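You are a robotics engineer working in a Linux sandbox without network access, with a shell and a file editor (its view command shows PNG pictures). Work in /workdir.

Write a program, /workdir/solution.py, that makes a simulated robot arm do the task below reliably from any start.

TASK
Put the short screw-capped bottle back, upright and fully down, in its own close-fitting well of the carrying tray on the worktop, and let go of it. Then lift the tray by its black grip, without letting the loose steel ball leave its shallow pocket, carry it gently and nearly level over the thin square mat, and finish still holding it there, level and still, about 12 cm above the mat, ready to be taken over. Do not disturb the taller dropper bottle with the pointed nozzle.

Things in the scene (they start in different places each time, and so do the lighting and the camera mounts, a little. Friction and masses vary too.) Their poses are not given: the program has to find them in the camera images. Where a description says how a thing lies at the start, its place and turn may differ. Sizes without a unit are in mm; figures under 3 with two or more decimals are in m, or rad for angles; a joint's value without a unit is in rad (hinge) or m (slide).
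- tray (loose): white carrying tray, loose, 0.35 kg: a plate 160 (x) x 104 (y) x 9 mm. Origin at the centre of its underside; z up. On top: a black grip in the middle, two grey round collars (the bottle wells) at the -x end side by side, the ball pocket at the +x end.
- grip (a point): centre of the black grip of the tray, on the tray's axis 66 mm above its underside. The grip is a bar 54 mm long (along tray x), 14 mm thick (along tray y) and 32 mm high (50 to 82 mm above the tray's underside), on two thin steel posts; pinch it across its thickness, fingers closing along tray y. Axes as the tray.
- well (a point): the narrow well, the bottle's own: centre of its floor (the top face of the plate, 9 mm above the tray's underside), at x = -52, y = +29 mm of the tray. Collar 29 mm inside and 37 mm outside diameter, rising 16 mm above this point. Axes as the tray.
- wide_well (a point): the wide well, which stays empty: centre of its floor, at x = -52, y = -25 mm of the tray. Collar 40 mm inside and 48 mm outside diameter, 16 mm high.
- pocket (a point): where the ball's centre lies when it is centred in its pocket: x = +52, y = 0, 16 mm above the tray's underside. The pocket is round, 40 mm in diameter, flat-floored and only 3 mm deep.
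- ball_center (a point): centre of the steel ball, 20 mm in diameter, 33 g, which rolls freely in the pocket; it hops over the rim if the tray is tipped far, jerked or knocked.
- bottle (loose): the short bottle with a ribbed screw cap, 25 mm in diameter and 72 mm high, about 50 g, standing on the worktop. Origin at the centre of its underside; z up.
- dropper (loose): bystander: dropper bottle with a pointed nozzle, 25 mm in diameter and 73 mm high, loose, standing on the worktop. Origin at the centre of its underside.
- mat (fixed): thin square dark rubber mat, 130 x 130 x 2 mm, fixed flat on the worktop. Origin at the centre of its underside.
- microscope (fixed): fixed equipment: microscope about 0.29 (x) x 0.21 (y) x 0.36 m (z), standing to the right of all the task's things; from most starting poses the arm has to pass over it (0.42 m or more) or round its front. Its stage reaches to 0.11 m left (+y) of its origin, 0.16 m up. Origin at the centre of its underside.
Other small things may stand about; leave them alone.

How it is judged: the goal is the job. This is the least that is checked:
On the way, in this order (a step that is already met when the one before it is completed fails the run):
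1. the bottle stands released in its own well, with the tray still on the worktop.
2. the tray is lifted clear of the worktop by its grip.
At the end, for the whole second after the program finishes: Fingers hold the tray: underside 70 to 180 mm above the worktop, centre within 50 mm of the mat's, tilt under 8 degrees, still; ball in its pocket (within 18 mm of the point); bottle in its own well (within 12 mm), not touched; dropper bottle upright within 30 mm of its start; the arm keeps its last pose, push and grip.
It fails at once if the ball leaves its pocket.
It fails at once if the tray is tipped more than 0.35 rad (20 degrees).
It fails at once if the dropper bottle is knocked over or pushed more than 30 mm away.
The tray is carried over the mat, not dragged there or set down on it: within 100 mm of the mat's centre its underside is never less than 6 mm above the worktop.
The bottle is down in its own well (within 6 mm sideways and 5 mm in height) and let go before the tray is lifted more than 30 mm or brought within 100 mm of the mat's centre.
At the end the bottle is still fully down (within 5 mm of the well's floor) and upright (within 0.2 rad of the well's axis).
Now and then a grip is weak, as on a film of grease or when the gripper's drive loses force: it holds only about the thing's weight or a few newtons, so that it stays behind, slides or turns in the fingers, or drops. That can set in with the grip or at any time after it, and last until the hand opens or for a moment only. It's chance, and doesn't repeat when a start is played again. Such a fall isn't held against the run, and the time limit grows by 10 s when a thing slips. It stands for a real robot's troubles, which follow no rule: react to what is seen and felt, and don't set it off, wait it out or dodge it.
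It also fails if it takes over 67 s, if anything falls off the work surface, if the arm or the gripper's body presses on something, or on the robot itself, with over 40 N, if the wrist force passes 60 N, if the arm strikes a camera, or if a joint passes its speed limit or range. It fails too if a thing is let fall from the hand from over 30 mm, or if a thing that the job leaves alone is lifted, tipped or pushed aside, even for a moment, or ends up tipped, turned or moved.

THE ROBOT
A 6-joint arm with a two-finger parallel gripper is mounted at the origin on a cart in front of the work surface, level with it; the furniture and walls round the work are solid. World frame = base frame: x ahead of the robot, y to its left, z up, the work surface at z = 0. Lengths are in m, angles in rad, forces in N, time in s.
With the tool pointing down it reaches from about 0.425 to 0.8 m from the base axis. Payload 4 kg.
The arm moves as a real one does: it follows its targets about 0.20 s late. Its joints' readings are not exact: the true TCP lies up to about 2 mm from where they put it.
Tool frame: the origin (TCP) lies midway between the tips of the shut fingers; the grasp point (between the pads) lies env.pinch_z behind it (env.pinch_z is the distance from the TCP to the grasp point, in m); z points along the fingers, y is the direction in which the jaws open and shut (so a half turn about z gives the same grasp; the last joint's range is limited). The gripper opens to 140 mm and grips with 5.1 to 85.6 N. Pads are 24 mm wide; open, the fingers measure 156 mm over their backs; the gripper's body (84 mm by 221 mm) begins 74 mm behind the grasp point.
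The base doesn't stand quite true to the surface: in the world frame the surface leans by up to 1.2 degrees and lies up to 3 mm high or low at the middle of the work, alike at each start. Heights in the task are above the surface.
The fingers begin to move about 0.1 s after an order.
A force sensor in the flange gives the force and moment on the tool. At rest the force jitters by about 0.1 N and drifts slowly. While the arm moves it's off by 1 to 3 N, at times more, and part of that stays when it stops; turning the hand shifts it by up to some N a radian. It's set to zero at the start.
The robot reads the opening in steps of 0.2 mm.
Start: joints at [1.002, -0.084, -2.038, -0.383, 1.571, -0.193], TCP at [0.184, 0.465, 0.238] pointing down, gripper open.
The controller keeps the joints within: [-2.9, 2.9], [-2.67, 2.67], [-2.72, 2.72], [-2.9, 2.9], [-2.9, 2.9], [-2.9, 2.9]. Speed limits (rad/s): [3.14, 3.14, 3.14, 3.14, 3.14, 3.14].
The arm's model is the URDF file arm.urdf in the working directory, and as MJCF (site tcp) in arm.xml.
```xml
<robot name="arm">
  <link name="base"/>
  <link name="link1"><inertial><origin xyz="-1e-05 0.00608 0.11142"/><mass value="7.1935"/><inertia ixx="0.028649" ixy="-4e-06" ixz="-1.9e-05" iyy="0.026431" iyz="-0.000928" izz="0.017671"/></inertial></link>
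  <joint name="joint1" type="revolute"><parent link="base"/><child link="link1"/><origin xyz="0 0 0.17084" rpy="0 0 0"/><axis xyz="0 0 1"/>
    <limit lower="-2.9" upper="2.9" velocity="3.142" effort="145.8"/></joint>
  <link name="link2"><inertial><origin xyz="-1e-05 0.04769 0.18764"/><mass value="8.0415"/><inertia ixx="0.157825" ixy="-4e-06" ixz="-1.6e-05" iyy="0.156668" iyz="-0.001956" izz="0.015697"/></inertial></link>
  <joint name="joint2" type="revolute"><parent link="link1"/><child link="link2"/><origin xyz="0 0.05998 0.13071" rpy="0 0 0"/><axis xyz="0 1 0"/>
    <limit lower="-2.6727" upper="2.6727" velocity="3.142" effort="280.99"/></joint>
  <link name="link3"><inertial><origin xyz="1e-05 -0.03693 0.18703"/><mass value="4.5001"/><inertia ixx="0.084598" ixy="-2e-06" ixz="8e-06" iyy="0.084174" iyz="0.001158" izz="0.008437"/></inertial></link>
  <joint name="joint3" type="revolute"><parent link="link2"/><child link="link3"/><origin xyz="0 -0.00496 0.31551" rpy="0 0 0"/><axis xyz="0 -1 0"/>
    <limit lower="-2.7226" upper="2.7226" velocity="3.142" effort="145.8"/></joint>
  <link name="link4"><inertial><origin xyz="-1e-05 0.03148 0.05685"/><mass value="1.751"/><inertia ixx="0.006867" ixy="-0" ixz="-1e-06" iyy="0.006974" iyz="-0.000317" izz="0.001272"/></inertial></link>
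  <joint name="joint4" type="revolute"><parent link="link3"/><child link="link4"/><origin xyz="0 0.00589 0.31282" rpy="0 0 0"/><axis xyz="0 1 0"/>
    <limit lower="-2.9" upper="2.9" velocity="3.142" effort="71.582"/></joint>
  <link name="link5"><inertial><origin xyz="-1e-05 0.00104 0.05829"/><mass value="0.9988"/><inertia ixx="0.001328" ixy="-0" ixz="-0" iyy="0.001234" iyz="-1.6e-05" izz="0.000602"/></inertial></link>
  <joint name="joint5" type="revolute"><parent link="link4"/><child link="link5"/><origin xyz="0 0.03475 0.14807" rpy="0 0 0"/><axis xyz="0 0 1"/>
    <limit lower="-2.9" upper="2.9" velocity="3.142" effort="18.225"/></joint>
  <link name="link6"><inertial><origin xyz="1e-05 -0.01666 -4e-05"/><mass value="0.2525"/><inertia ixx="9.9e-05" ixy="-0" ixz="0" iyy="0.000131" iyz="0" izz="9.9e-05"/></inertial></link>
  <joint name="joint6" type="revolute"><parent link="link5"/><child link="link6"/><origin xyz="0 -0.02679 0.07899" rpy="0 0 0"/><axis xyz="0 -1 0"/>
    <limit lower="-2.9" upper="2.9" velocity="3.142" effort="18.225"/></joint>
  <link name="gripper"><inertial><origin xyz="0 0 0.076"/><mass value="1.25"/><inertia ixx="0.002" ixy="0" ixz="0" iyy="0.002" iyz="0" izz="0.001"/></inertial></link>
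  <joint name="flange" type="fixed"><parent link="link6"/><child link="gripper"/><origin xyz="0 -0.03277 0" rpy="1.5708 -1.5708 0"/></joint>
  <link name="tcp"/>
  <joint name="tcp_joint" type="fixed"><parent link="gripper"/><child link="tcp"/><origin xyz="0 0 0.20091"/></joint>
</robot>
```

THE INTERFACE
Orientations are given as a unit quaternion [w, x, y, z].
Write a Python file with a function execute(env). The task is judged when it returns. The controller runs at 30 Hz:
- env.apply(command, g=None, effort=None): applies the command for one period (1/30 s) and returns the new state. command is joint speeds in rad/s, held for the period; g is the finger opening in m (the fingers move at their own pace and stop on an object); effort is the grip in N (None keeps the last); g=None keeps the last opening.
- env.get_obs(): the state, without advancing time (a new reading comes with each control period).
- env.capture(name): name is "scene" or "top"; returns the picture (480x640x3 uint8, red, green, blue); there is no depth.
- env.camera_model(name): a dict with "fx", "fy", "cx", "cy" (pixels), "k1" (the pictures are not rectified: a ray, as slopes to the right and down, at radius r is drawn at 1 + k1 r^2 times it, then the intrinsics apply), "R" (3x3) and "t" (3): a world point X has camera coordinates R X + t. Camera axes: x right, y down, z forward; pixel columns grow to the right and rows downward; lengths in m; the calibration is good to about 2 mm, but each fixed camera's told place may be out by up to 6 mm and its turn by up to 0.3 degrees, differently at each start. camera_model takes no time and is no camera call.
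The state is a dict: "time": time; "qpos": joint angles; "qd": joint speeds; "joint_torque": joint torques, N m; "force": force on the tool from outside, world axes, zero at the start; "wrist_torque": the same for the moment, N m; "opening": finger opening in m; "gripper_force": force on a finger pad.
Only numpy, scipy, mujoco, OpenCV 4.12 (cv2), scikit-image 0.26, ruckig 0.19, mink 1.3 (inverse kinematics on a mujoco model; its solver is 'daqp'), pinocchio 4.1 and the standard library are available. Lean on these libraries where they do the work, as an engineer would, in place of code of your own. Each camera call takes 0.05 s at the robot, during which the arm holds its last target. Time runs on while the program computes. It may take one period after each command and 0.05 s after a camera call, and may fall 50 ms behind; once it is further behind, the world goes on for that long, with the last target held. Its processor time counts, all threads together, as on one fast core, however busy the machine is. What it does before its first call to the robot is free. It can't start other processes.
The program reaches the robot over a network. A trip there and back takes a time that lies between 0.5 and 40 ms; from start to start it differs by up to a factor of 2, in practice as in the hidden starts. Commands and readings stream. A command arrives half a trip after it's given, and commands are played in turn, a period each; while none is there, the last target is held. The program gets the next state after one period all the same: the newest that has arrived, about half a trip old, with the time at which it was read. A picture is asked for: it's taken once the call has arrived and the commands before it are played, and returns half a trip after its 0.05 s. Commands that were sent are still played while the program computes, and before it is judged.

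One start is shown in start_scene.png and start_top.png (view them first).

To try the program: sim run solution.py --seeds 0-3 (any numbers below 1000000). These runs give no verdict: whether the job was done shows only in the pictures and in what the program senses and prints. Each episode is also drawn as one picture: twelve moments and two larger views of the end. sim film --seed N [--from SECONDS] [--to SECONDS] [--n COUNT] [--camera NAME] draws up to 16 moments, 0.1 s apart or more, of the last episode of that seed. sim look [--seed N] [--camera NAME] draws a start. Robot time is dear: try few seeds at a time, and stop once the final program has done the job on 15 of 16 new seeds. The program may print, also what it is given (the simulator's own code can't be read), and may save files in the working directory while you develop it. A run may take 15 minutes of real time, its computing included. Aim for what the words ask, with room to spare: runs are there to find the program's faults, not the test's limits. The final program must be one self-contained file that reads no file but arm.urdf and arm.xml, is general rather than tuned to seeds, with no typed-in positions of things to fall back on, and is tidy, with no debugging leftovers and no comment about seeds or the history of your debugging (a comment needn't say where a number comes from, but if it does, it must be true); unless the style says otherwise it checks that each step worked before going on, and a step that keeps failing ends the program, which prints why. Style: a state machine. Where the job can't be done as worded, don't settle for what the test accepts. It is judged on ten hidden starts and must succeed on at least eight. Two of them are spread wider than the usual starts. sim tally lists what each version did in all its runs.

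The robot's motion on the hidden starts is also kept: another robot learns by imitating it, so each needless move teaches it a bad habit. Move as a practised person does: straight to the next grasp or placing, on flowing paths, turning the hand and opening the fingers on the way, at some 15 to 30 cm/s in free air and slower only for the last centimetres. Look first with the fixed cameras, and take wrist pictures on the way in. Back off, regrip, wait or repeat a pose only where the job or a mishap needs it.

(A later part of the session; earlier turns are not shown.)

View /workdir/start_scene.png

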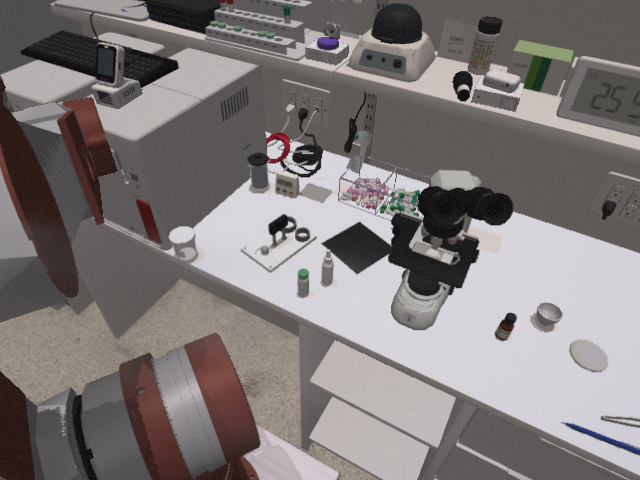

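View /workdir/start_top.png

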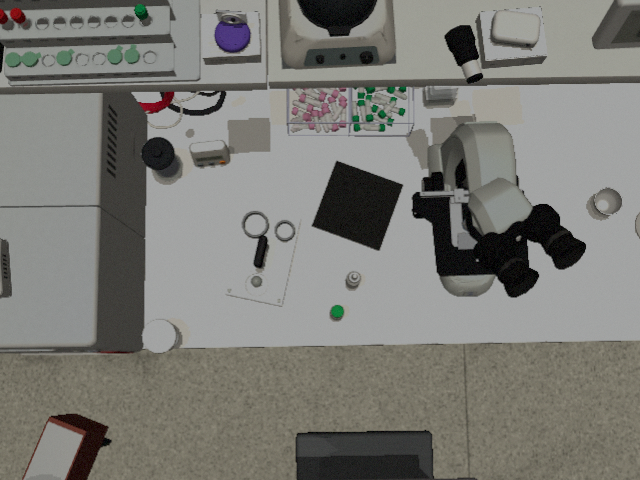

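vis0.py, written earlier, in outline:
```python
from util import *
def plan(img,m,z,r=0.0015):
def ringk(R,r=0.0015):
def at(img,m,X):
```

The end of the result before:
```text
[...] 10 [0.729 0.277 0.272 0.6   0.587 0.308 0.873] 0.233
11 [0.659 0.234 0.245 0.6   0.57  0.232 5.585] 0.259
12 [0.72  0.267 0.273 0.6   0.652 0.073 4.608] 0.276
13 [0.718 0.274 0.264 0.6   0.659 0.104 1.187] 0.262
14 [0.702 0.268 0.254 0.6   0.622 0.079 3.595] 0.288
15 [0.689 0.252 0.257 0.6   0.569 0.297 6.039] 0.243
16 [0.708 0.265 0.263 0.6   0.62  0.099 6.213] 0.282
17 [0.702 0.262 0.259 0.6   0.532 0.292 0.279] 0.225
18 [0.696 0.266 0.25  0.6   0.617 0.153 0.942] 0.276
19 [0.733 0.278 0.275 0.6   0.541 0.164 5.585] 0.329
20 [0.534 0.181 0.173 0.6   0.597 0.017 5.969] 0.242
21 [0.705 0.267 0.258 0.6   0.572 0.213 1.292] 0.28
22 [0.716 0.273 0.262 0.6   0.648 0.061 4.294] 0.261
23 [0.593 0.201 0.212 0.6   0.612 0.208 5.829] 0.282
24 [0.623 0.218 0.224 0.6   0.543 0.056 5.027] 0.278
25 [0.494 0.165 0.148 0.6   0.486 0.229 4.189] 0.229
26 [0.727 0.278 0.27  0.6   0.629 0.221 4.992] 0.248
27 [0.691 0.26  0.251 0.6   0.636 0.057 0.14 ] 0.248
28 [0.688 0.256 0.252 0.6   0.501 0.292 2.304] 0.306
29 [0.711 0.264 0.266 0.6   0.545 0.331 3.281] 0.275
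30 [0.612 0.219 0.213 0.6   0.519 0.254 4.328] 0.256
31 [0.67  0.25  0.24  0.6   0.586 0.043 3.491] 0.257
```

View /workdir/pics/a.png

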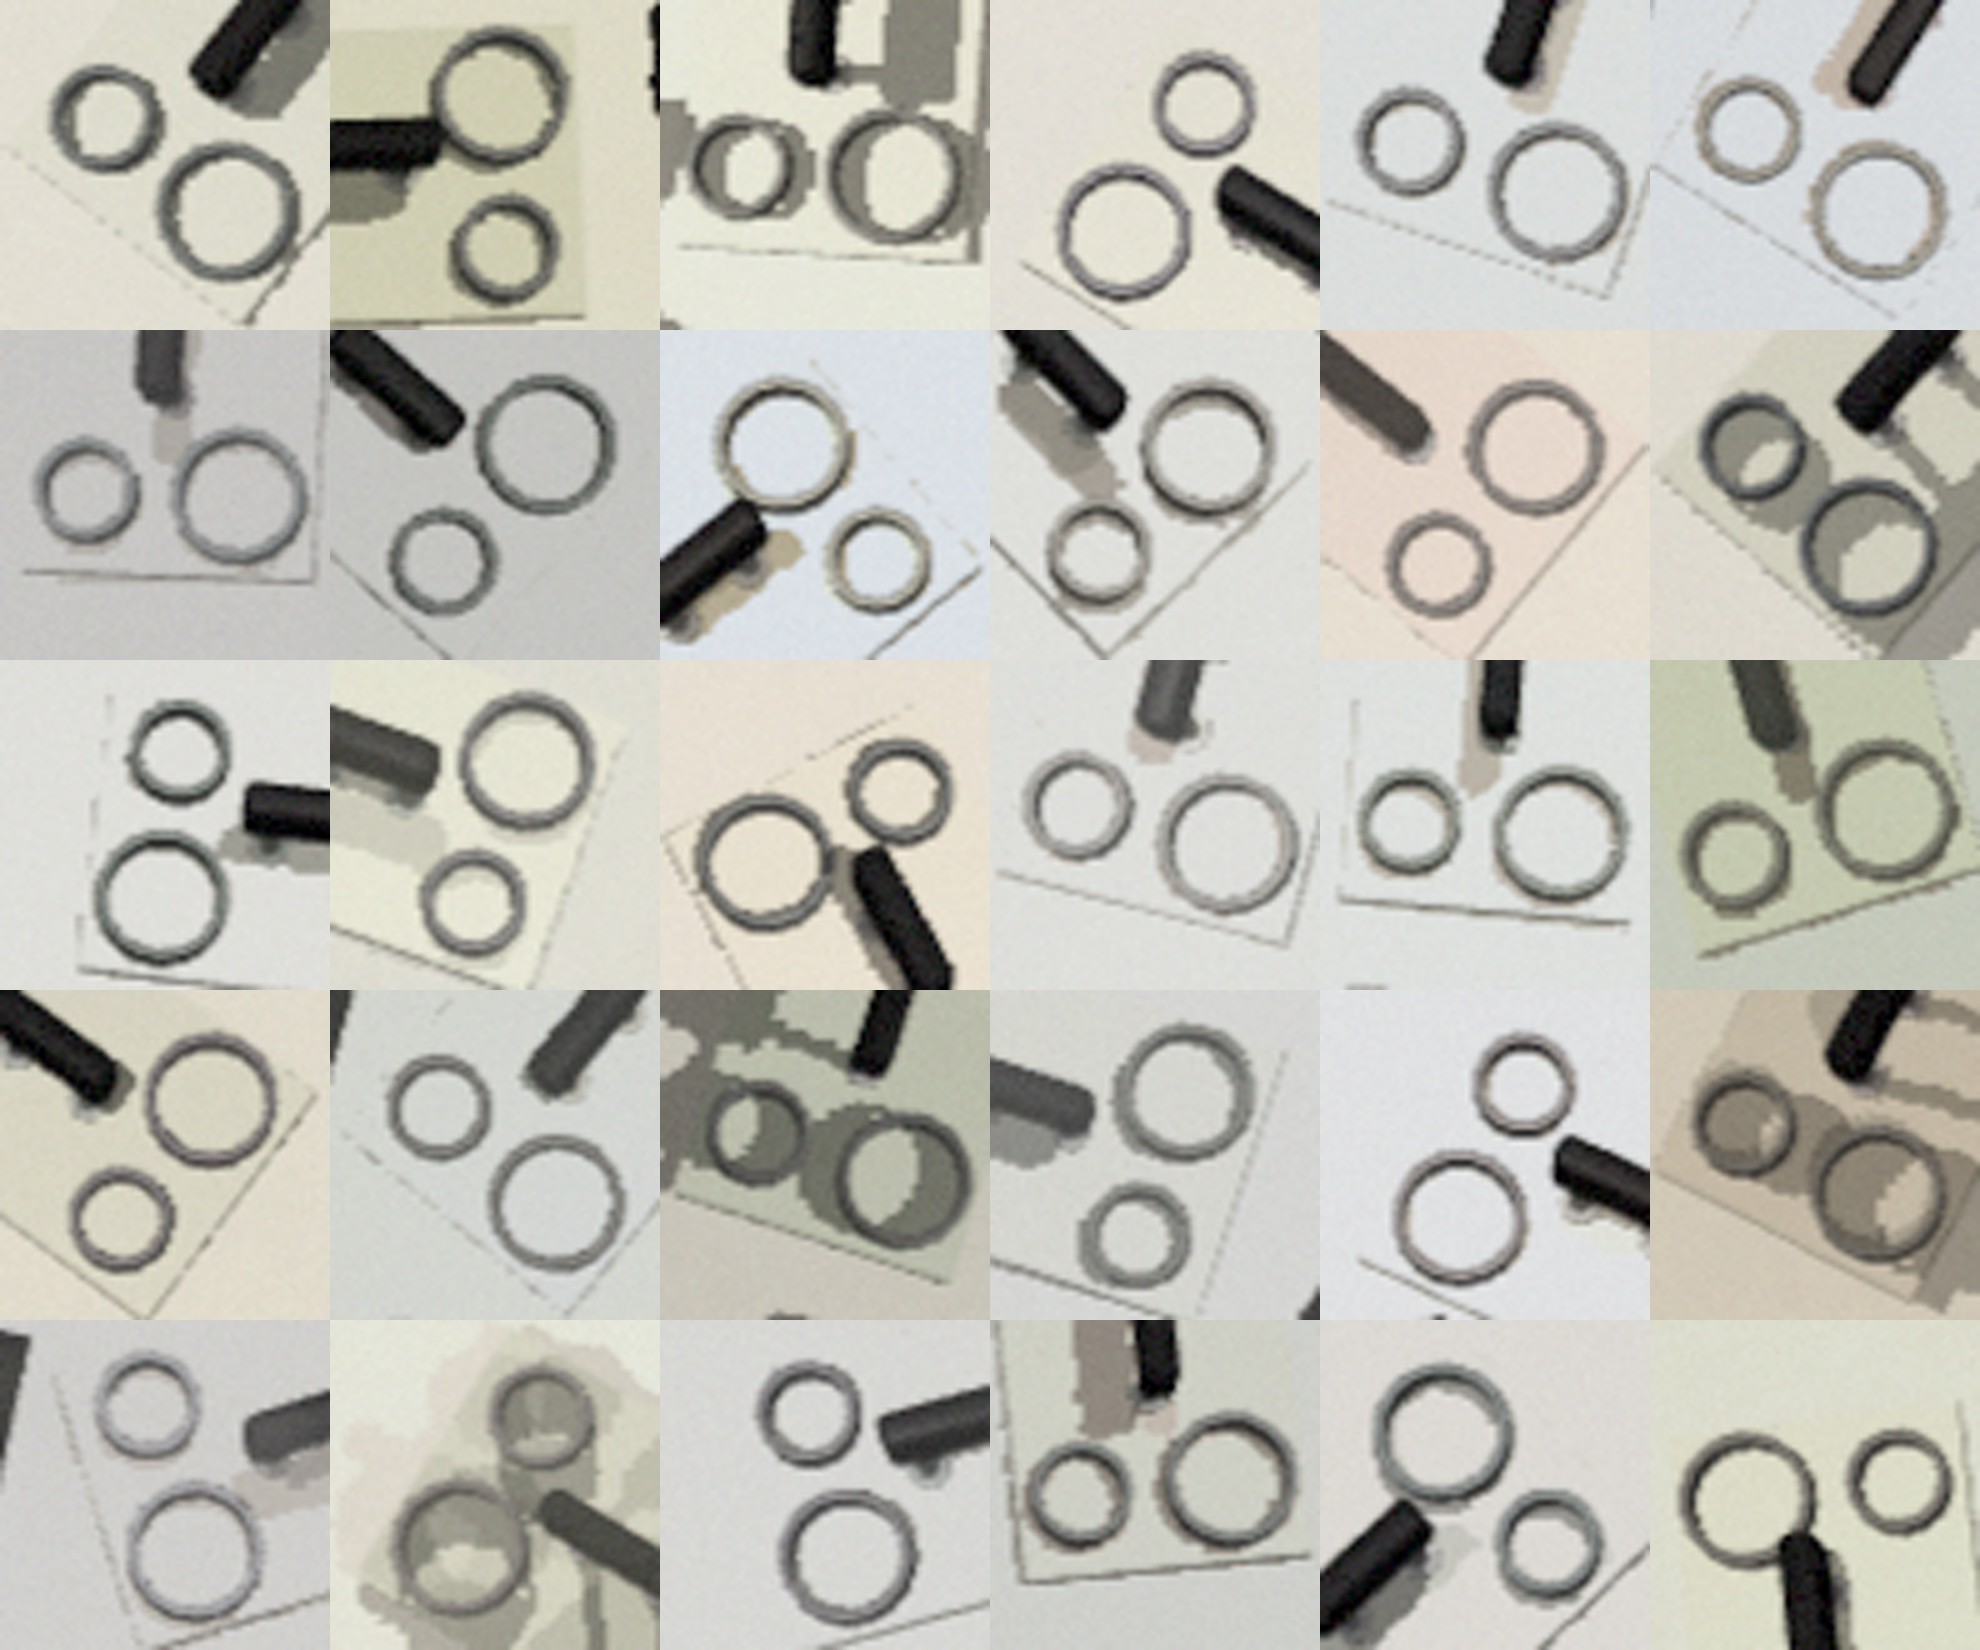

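```bash
cd /workdir; cat > vis1.py <<'E'
from vis0 import *
from scipy.optimize import least_squares
from scipy.special import expit
import time
WELLS=((-.052,.029,.0145,.0185),(-.052,-.025,.020,.024))
def cplx(X): return X[...,0]+1j*X[...,1]
def fine(img,m,pose,free=False):
    x,y,a=pose;c0=x+1j*y
    uv=proj(m,np.array([x-.052*np.cos(a),y-.052*np.sin(a),.02])).astype(int)
    px=np.stack(np.meshgrid(np.arange(-40,41)+uv[0],np.arange(-40,41)+uv[1]),-1).reshape(-1,2)
    T=cplx(back(m,px,.025));F=cplx(back(m,px,.009));G=(cplx(back(m,px,.07))-c0)*np.exp(-1j*a)
    ctr=np.array([complex(*w[:2]) for w in WELLS])
    d=np.abs(np.abs((T+F)[:,None]/2-(c0+ctr*np.exp(1j*a)))-[.0165,.022]).min(1)
    k=(d<.008)&~((np.abs(G.real)<.033)&(np.abs(G.imag)<.013))
    px,T,F=px[k],T[k,None],F[k,None]
    I=img[px[:,1],px[:,0]].mean(1);I=I/np.percentile(I,90)
    Ri=np.array([w[2] for w in WELLS]);Ro=np.array([w[3] for w in WELLS]);soft=.00048
    def swept(p,s):
        u=np.clip(-(p*s.conjugate()).real/(np.abs(s)**2+1e-12),0,1)
        return np.clip(expit((Ro-np.abs(p+u*s))/soft)+expit((np.maximum(np.abs(p),np.abs(p+s))-Ri)/soft)-1,0,1)
    def centres(v):
        c=c0+(v[0]+1j*v[1])*1e-3+ctr[0]*np.exp(1j*a)
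        return c+(ctr-ctr[0])*np.exp(1j*(a+v[2]/54))*(1+(v[5]/54 if free else 0))
    def res(v,model=False):
        c=centres(v);t,f=T-c,F-c;r=np.abs(t)
        top=expit((Ro-r)/soft)+expit((r-Ri)/soft)-1
        ring=swept(f,T-F);wall=np.clip(ring-top,0,1)
        n=(wall*t/(r+1e-9)*np.sign(r-(Ri+Ro)/2)).sum(1)
        bare=1-ring.sum(1);sh=swept(f,np.array((v[3]+1j*v[4])*1e-3)).max(1)
        A=np.c_[bare*(1-sh),bare*sh,top.sum(1),wall.sum(1),n.real,n.imag]
        w=np.linalg.solve(A.T@A+1e-3*np.eye(6),A.T@I)
        return (A@w-I)
    starts=[np.r_[0,0,0,r*np.cos(b),r*np.sin(b),[0]*free] for r in (3,9,22) for b in np.arange(8)*np.pi/4]
    v=min(starts,key=lambda v:np.abs(res(v)).sum())
    r=least_squares(res,v,loss='soft_l1',f_scale=.04,ftol=1e-3,max_nfev=20)
    return r.x,np.std(r.fun),centres(r.x)
if __name__=='__main__':
    np.set_printoptions(precision=2,suppress=True,linewidth=200);E=[]
    for i in range(32):
        d=load(i);b=coarse(d['top'],d['top_m']);t=time.process_time()
        v,s,c=fine(d['top'],d['top_m'],b[0,4:]);t=time.process_time()-t
        v2,s2,c2=fine(d['top'],d['top_m'],b[0,4:],True);E.append(v2[5])
        print(i,v,'%.3f %.3f'%(s,t),v2)
    print(np.mean(E),np.std(E))
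E
OMP_NUM_THREADS=1 python vis1.py
```

```text
0 [0.18 0.94 0.83 0.   2.67] 0.068 0.038 [ 0.16  0.91  0.83 -0.02  2.65 -0.06]
1 [ 0.95 -1.22  0.88  1.89 -2.49] 0.067 0.033 [ 1.14 -1.2   0.84  1.9  -2.47 -0.32]
2 [0.42 2.92 0.92 0.98 8.33] 0.090 0.052 [0.44 3.2  0.95 0.95 8.29 0.59]
3 [-0.11 -0.08 -0.45 -0.15 -1.5 ] 0.052 0.024 [-0.   -0.14 -0.46 -0.07 -1.33  0.2 ]
4 [ 1.38  0.79 -0.62  9.6  -3.6 ] 0.055 0.032 [ 1.41  0.86 -0.62  1.    2.56 -0.09]
5 [ 0.41 -0.28 -0.95 -0.18  1.8 ] 0.046 0.031 [ 0.34 -0.39 -0.95 -0.1   1.81 -0.26]
6 [ 2.3   0.74 -0.68  3.55  0.06] 0.045 0.043 [ 2.3   0.77 -0.68  3.56  0.06  0.05]
7 [ 1.16 -0.27 -0.43 -0.67 -1.46] 0.051 0.047 [ 1.15 -0.27 -0.43 -0.68 -1.47  0.01]
8 [ 1.95  1.07  0.15 -0.78  2.12] 0.058 0.059 [ 1.93  1.05  0.16 -0.78  2.13  0.04]
9 [ 1.71  0.02 -0.05  3.99  0.38] 0.066 0.036 [ 1.75 -0.03 -0.04  3.99  0.36 -0.12]
10 [ 0.01  0.15 -0.29 -0.62 -0.43] 0.045 0.038 [ 0.12  0.2  -0.29 -1.05  2.42 -0.13]
11 [ 1.1   1.64  0.04 10.5  10.19] 0.072 0.050 [ 1.08  1.62  0.03 10.5  10.2  -0.05]
12 [ 0.98 -0.07  0.53 -2.26  2.43] 0.072 0.035 [ 1.12 -0.09  0.52 -2.16  2.46  0.21]
13 [ 1.51 -0.44  0.2  -1.28 -2.06] 0.055 0.040 [ 1.44 -0.39  0.19 -1.46 -2.02  0.17]
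14 [ 1.38  0.09  0.96 -3.16 -2.36] 0.070 0.032 [ 1.37  0.12  0.96 -3.18 -2.35 -0.06]
15 [ 1.85  0.82 -0.67  0.33 -2.6 ] 0.046 0.037 [ 1.85  0.87 -0.66  0.27 -2.64  0.1 ]
16 [ 1.48  0.17 -0.93  2.66 -2.02] 0.053 0.030 [ 1.48  0.23 -0.93  2.65 -2.04  0.1 ]
17 [-0.37  0.63  0.17 -2.46 -2.89] 0.072 0.040 [-0.39  0.67  0.17 -2.4  -2.88  0.09]
18 [ 1.98 -0.09 -0.95 -6.04  2.02] 0.066 0.037 [ 2.17 -0.31 -0.89 -3.32 -0.36 -0.57]
19 [ 0.14  0.   -0.02  2.02  3.25] 0.045 0.026 [ 0.12 -0.03 -0.02  2.09  3.19 -0.08]
20 [  0.97  -2.17  -1.19  -5.29 -13.41] 0.054 0.041 [  0.98  -2.13  -1.19  -5.35 -13.45   0.05]
21 [-0.21  1.41 -0.8  -2.34  3.11] 0.073 0.037 [-0.53  1.57 -0.91 -2.53  3.12  0.61]
22 [ 1.26 -0.83 -0.79 -0.36  2.47] 0.059 0.041 [ 1.27 -0.84 -0.79 -0.81  2.55  0.05]
23 [ 1.09  1.66 -0.15  5.96 20.94] 0.060 0.046 [ 1.06  1.6  -0.17  5.94 20.9  -0.12]
24 [-0.68 -0.28 -0.17 -5.64  0.59] 0.074 0.050 [-0.69 -0.29 -0.17 -5.65  0.58 -0.02]
25 [ 1.57  0.79  0.32 18.82  2.01] 0.059 0.046 [ 1.31  0.92  0.33 18.76  1.95 -0.52]
26 [ 0.7   0.67 -0.58 -2.45  1.43] 0.061 0.036 [ 0.7   0.67 -0.58 -2.44  1.43 -0.  ]
27 [ 1.52  0.52 -0.73 -2.71  3.33] 0.088 0.042 [ 1.52  0.36 -0.71 -2.73  3.34 -0.22]
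28 [ 1.62  0.38  0.55 -2.5   0.79] 0.083 0.057 [ 1.61  0.38  0.55 -2.51  0.79 -0.  ]
29 [-0.19  0.42 -0.32 -2.88 -2.66] 0.066 0.029 [-0.24  0.67 -0.34 -2.95 -2.85 -0.45]
30 [ 0.81  0.12 -0.17  1.71 -8.31] 0.087 0.027 [ 0.53  0.23 -0.12  1.67 -8.45 -0.53]
31 [ 0.15  1.3   0.35 -6.32  2.85] 0.113 0.040 [ 0.13  1.33  0.35 -6.34  2.86 -0.07]
-0.044242627444284026 0.2609851226208607
```

```bash
cd /workdir; cat > t9.py <<'E'
from vis1 import *
np.set_printoptions(precision=2,suppress=True,linewidth=200)
A=[];B=[]
for i in range(32):
    d=load(i);m=d['top_m'];b=coarse(d['top'],m);v,s,c=fine(d['top'],m,b[0,4:])
    e=(c[0]-c[1])/.054/1j;o=c[0]-(-.052+.029j)*e
    u=np.arange(-.04,.04,.0004);w=np.arange(-.018,.018,.0004)
    Z=o+e*(u[:,None]+1j*w[None]);X=np.stack([Z.real,Z.imag,0*Z.real+.066],-1)
    P=at(d['top'].mean(2).astype(np.float32),m,X);g=np.median(P[80:120,38:52]);t=np.percentile(P,90)
    from scipy import ndimage as N
    k=P<g+.3*(t-g);k=cv2.morphologyEx(k.astype(np.uint8),cv2.MORPH_OPEN,np.ones((21,21)))>0
    off=(Z[k].mean()-o)*1e3;cam=-m['R'].T@m['t'];sl=(o-cam[0]-1j*cam[1])/cam[2]
    print(i,np.array([off.real,off.imag,sl.real,sl.imag,k.sum()*.16]));A.append(sl);B.append(off)
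A=np.array(A);B=np.array(B);k=(B*A.conj()).real.sum()/(abs(A)**2).sum();r=B-k*A;print(k,r.real.std(),r.imag.std(),r.mean(),abs(r).max())
E
OMP_NUM_THREADS=1 python t9.py
```

```text
0 [ -0.84  -0.37   0.17   0.07 896.64]
1 [ -0.44  -0.91   0.18  -0.04 941.92]
2 [ -0.17  -0.47   0.14   0.12 822.08]
3 [  -2.28    0.05    0.18   -0.02 1044.16]
4 [ -0.61  -0.58   0.15   0.07 828.32]
5 [ -0.48  -0.66   0.12  -0.01 736.48]
6 [ -0.38  -0.36   0.19   0.11 867.2 ]
7 [ -1.37   0.53   0.12  -0.06 941.12]
8 [  -0.89   -0.83    0.19    0.1  1029.92]
9 [ -0.75  -0.05   0.2   -0.05 929.92]
10 [ -0.66  -0.4    0.18   0.14 815.2 ]
11 [ -0.26  -0.28   0.18   0.09 877.28]
12 [  -1.04   -0.52    0.23   -0.02 1005.76]
13 [  -1.68    0.65    0.23    0.   1089.92]
14 [ -0.48   0.49   0.22  -0.02 910.08]
15 [ -0.5   -0.46   0.18   0.15 959.68]
16 [ -0.74   0.05   0.22  -0.01 725.92]
17 [ -0.2   -0.71   0.14   0.13 880.32]
18 [ -0.98  -1.     0.22   0.04 910.72]
19 [ -0.67  -0.1    0.15   0.04 848.64]
20 [ -0.52  -0.3    0.17  -0.08 681.44]
21 [ -0.12  -2.27   0.16   0.08 938.88]
22 [ -1.12  -0.35   0.21  -0.03 979.04]
23 [ -0.57  -0.18   0.2    0.07 857.12]
24 [  2.55  -1.1    0.14  -0.04 856.  ]
25 [ -0.22   0.78   0.11   0.08 794.88]
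26 [  -1.15   -0.99    0.22    0.1  1040.8 ]
27 [  0.37  -1.75   0.21  -0.04 756.8 ]
28 [ -0.51  -1.23   0.13   0.13 967.04]
29 [  0.12  -0.55   0.14   0.16 902.08]
30 [ -0.51   0.01   0.15   0.1  804.32]
31 [  2.49  -2.07   0.19  -0.06 795.52]
-2.8078164836376307 0.9025806912911992 0.7127465409493822 (0.039637058021316125-0.3819567782936657j) 3.763224000415533
```

```bash
cd /workdir; cat > t10.py <<'E'
from vis1 import *
ims=[]
for i in (3,24,31,21,27,25,20,2,18):
    d=load(i);m=d['top_m'];b=coarse(d['top'],m);v,s,c=fine(d['top'],m,b[0,4:])
    e=(c[0]-c[1])/.054/1j;o=c[0]-(-.052+.029j)*e
    def P(z,h): z=o+e*z;return proj(m,np.stack([z.real,z.imag,0*z.real+h],-1))
    u0=P(np.array(-.025+0j),.03).astype(int)-37
    im=cv2.resize(np.clip(d['top'][u0[1]:u0[1]+75,u0[0]:u0[0]+75,::-1]*1.4,0,255).astype(np.uint8),None,fx=8,fy=8,interpolation=cv2.INTER_NEAREST)
    def line(z,h,col): cv2.polylines(im,[(((P(z,h)-u0+.5)*8-.5)*16).astype(np.int32)],True,col,1,cv2.LINE_AA,4)
    a=np.exp(1j*np.linspace(0,6.283,50))
    for w in WELLS:
        for r in w[2:]: line(complex(*w[:2])+r*a,.025,(0,0,255))
    for h in (.05,.082): line(np.array([27+7j,27-7j,-27-7j,-27+7j])*1e-3,h,(0,255,0))
    ims.append(im)
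cv2.imwrite('pics/a.png',np.vstack([np.hstack(ims[i:i+3]) for i in (0,3,6)]))
E
python t10.py
```

View /workdir/pics/a.png

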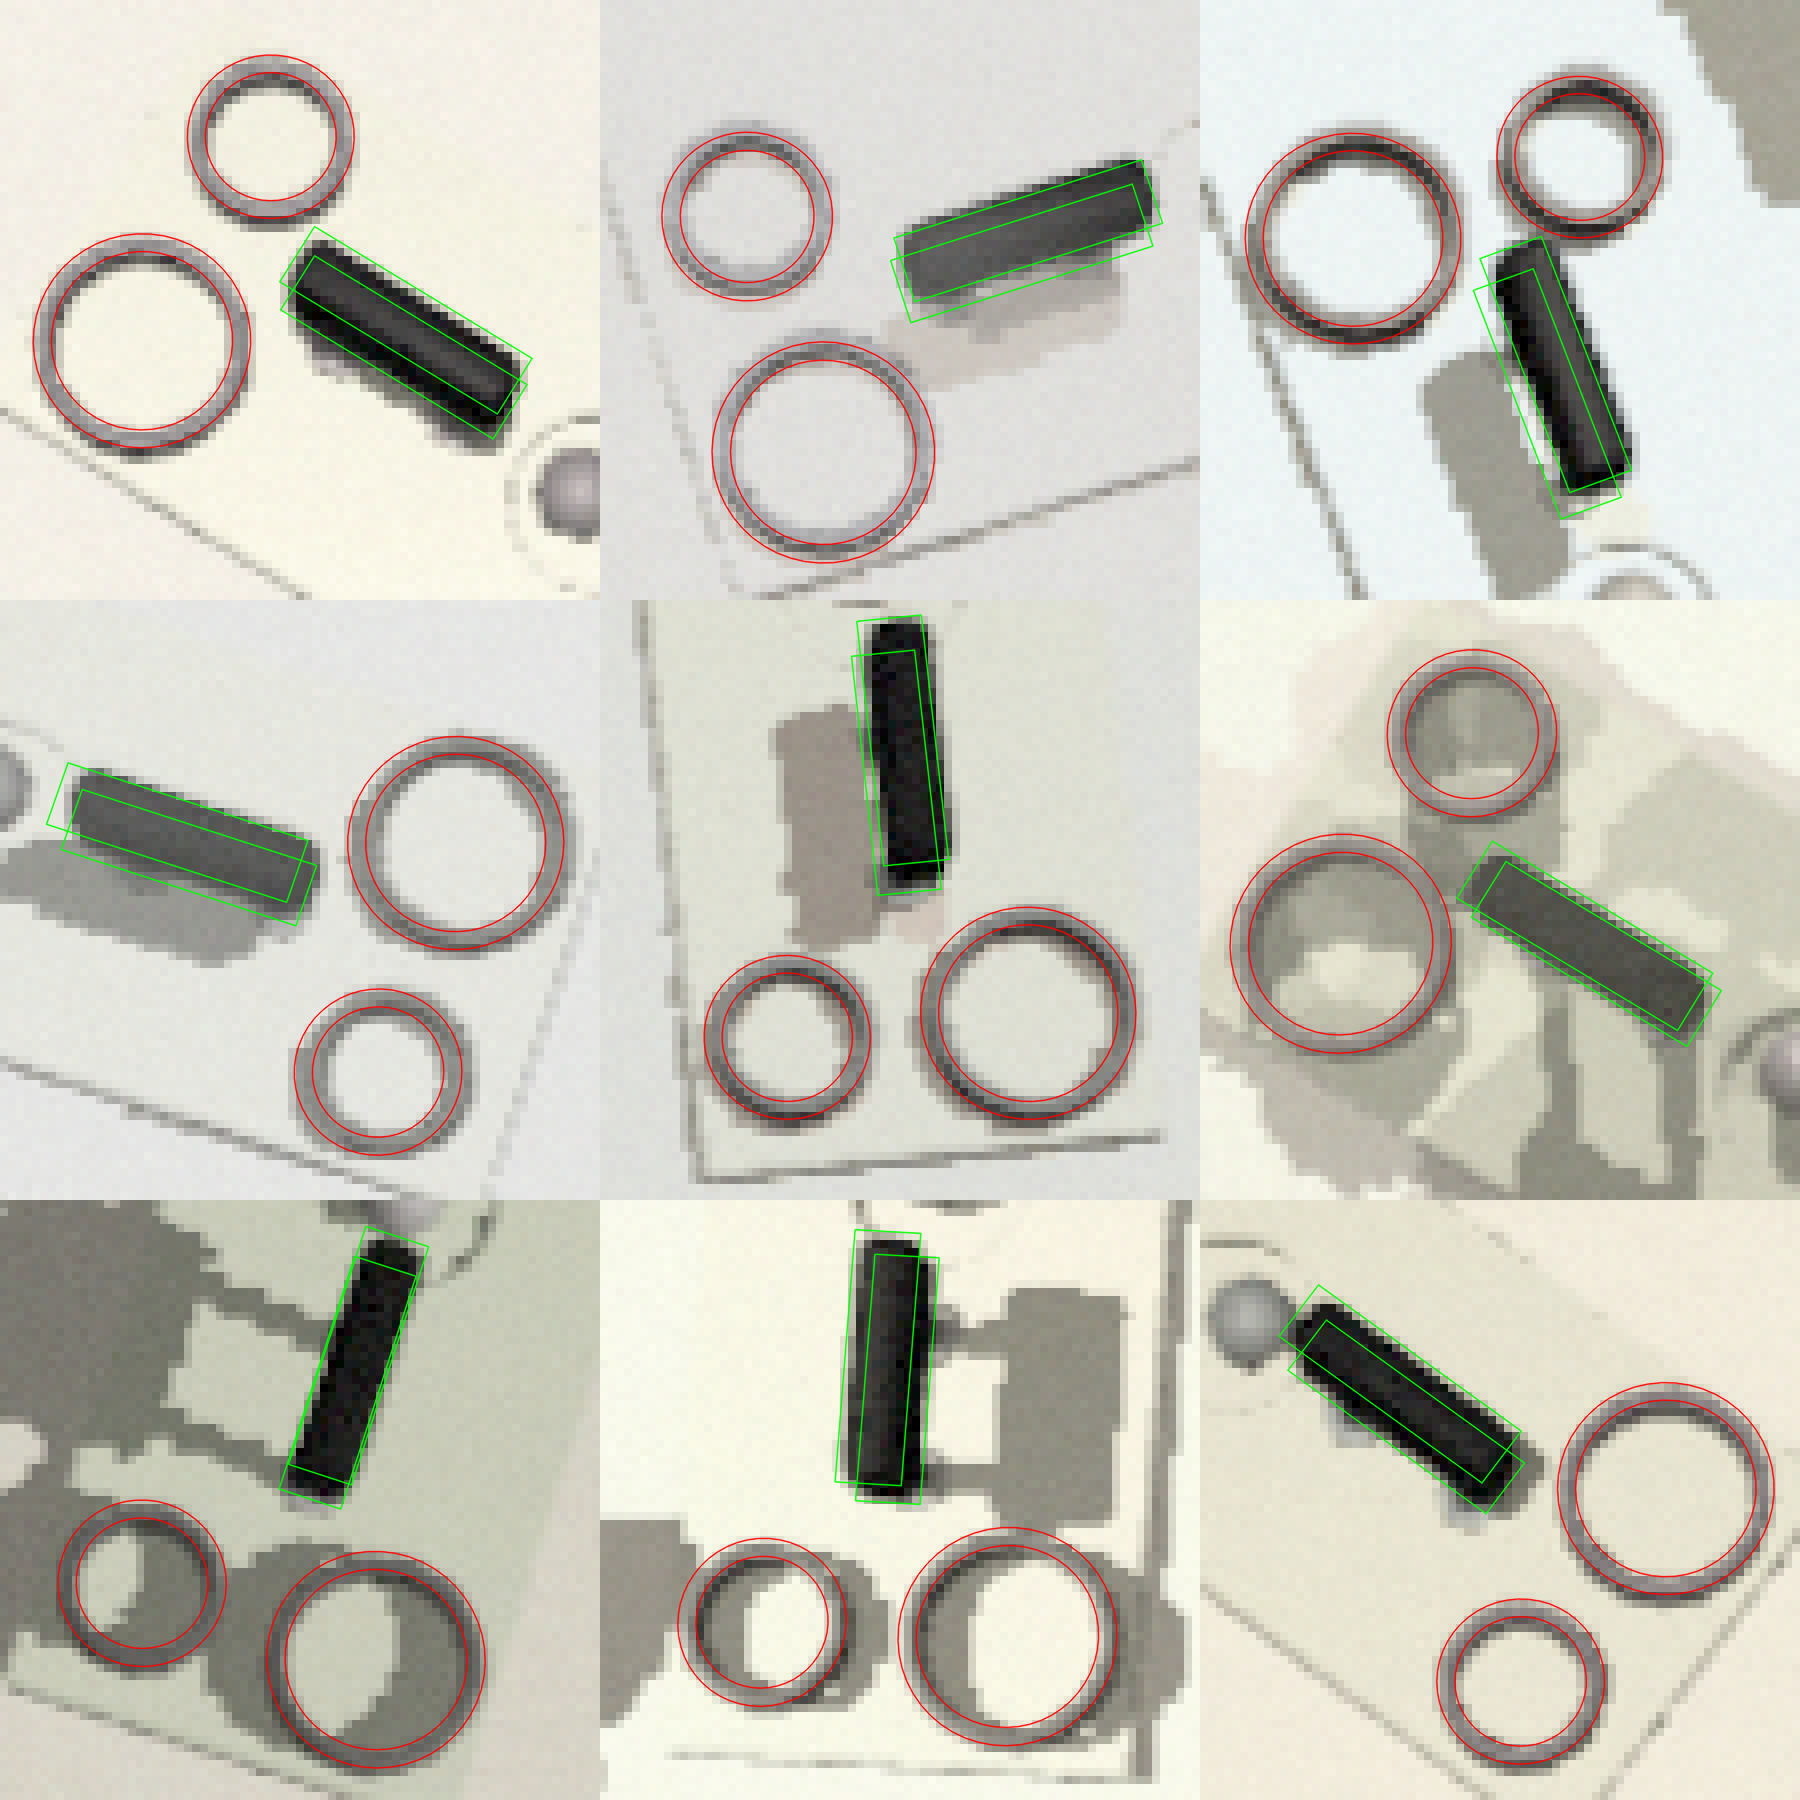

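```bash
cd /workdir; cat > vis1.py <<'E'
from vis0 import *
from scipy.optimize import least_squares
import time
WELLS=((-.052,.029,.0145,.0185),(-.052,-.025,.020,.024))
def cplx(X): return X[...,0]+1j*X[...,1]
def fine(img,m,pose,free=False,grip=True):
    x,y,a=pose;c0=x+1j*y+.0012;e0=np.exp(1j*a)
    uv=proj(m,np.array([x,y,.02])).astype(int)
    px=np.stack(np.meshgrid(np.arange(-52,53)+uv[0],np.arange(-52,53)+uv[1]),-1).reshape(-1,2)
    F=(cplx(back(m,px,.009))-c0)/e0*1e3;S=((cplx(back(m,px,.025))-c0)/e0*1e3-F)/16
    ctr=np.array([-52+29j,-52-25j]);Ri=np.array([14.5,20]);Ro=Ri+4
    I=img[px[:,1],px[:,0]].mean(1)
    near=np.abs(np.abs((F+8*S)[:,None]-ctr)-Ri-2).min(1)<7
    G=F+57*S;ng=(np.abs(G.real)<34)&(np.abs(G.imag)<15)
    wide=(np.abs(F.real+10)<62)&(np.abs(F.imag)<48)&(px%2==0).all(1)
    k=near|ng|wide;F,S,I=F[k],S[k],I[k];I=I/np.percentile(I,90)
    which=np.abs(F[:,None]-ctr).__sub__(Ri).argmin(1)
    step=lambda d:np.clip(.5+d/2.2,0,1)
    def collar(p,s,i):
        p=p-ctr[i];u=np.clip(-(p*np.conj(s)).real/(np.abs(s)**2+1e-9),0,1)
        return np.clip(step(Ro[i]-np.abs(p+u*s))+step(np.maximum(np.abs(p),np.abs(p+s))-Ri[i])-1,0,1)
    zs=np.array([42,46,52,57,62,68,72.])[:,None];hw=np.array([4,7,7,7,7,7,4.])[:,None]
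    def bar(p,s):
        q=p+zs*s;return step(np.minimum(26.5-np.abs(q.real),hw-np.abs(q.imag)).max(0))
    def res(v,model=False):
        rot=np.exp(-1j*v[2]/54);f=(F-v[0]-1j*v[1]-ctr[0])*rot+ctr[0];s=v[3]+1j*v[4]
        g=bar(f,S);t=f+16*S-ctr[which];r=np.abs(t)
        top=(step(Ro[which]-r)+step(r-Ri[which])-1)*(1-g)
        ring=collar(f,16*S,which)*(1-g);wall=np.clip(ring-top,0,1)
        n=wall*t/(r+1e-9)*np.sign(r-Ri[which]-2)
        sh=np.maximum(np.maximum(collar(f,s,0),collar(f,s,1)),bar(f,s/16))
        bare=1-ring-g
        A=np.c_[bare*(1-sh),bare*sh,top,wall,n.real,n.imag,g]
        w=np.linalg.solve(A.T@A+1e-3*np.eye(7),A.T@I)
        return (A@w-I)
    starts=[np.r_[0,0,0,r*np.cos(b),r*np.sin(b)] for r in (2,4.5,8,13,20) for b in np.arange(10)*np.pi/5]
    v=min(starts,key=lambda v:np.abs(res(v)).sum())
    r=least_squares(res,v,loss='soft_l1',f_scale=.04,ftol=1e-3,max_nfev=15)
    v=r.x;c=c0+e0*1e-3*((ctr-ctr[0])*np.exp(1j*v[2]/54)+ctr[0]+v[0]+1j*v[1])
    return r.x,np.mean(np.abs(r.fun)),c
if __name__=='__main__':
    np.set_printoptions(precision=2,suppress=True,linewidth=200);E=[]
    for i in range(32):
        d=load(i);b=coarse(d['top'],d['top_m']);t=time.process_time()
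        v,s,c=fine(d['top'],d['top_m'],b[0,4:]);t=time.process_time()-t
        v2,s2,c2=fine(d['top2'],d['top_m'],b[0,4:]+[np.random.randn()*.001,np.random.randn()*.001,.01])
        print(i,v,'%.3f %.3f'%(s,t),np.abs(c-c2)*1e3)
E
export OMP_NUM_THREADS=1; python vis1.py; python t9.py | tail -1; python t10.py
```

View /workdir/pics/a.png

```text
0 [-1.29  0.12  0.48 -1.71  2.22] 0.041 0.041 [1.32 1.47]
1 [-1.66  0.23  1.08 -2.75 -1.88] 0.049 0.046 [0.06 0.03]
2 [-1.09  2.58  0.61 -0.26  8.42] 0.074 0.054 [0.07 0.07]
3 [ 0.82 -1.1  -0.94  0.11 -0.9 ] 0.045 0.049 [0.03 0.03]
4 [ 0.09  0.85 -1.02  0.26  0.94] 0.041 0.044 [0.05 0.02]
5 [-0.36 -0.93 -1.17 -0.26 -0.47] 0.047 0.042 [0.37 0.37]
6 [ 1.21  0.7  -0.72  2.6   0.02] 0.037 0.043 [0.05 0.02]
7 [-0.37 -0.06 -0.13 -0.04  0.06] 0.044 0.040 [0.01 0.02]
8 [ 0.1  -1.19  0.67  1.79 -0.33] 0.046 0.039 [0.03 0.03]
9 [ 0.24 -0.41  0.21  2.72 -2.39] 0.049 0.042 [0.01 0.05]
10 [-0.56  0.89 -0.27 -2.05 -0.45] 0.029 0.041 [0.09 0.07]
11 [-1.07  0.88 -0.1   1.88 13.85] 0.064 0.048 [0.04 0.02]
12 [ 0.84 -0.13 -0.06  1.63 -0.06] 0.050 0.047 [0.09 0.06]
13 [-0.64 -0.44  0.51 -1.53  0.75] 0.042 0.051 [0.12 0.21]
14 [0.08 0.12 0.8  3.84 0.39] 0.048 0.052 [0.09 0.05]
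15 [ 0.44  0.88 -0.85  1.   -2.15] 0.034 0.045 [0.1 0.1]
16 [ 0.16  0.22 -0.86  2.49 -1.47] 0.038 0.042 [0.06 0.04]
17 [-0.33  1.14 -0.05  2.59 -0.18] 0.047 0.044 [0.03 0.03]
18 [ 0.49 -0.52 -0.88 -0.01  2.07] 0.058 0.051 [0.22 0.14]
19 [-0.77 -0.76 -0.25  0.11 -0.61] 0.031 0.046 [0.04 0.01]
20 [  0.27  -2.13  -1.21  -0.95 -15.11] 0.064 0.051 [0.06 0.05]
21 [-1.4  -0.04 -0.43 -3.85 -2.4 ] 0.032 0.039 [0.02 0.08]
22 [ 0.89  0.28 -1.12 -0.48 -1.83] 0.047 0.043 [0.05 0.06]
23 [-0.94  1.16 -0.13 -3.76 20.73] 0.073 0.042 [0.06 0.03]
24 [ 1.16  0.87 -0.53  1.18  2.61] 0.038 0.046 [0.05 0.03]
25 [ -0.62  -0.3   -0.01 -10.61  14.  ] 0.058 0.046 [0.05 0.05]
26 [-0.57 -0.49 -1.03 -1.9  -2.59] 0.047 0.050 [0.07 0.06]
27 [ 0.85 -1.25 -0.6   0.82 -3.93] 0.047 0.047 [0.07 0.05]
28 [-1.45 -0.68  1.18 -3.23 -1.  ] 0.049 0.051 [0.04 0.04]
29 [ 0.95 -0.65 -0.04  1.1   0.44] 0.047 0.053 [0.09 0.09]
30 [ 0.31 -0.52 -0.55  7.08  4.07] 0.048 0.039 [0.05 0.08]
31 [-1.39  1.28  0.32 -2.19  4.11] 0.060 0.053 [0.05 0.06]
-2.6120125769819884 0.43429921582517966 0.433635526652282 (-0.04935235121354657-0.0863460773607061j) 1.6179024030629399
```

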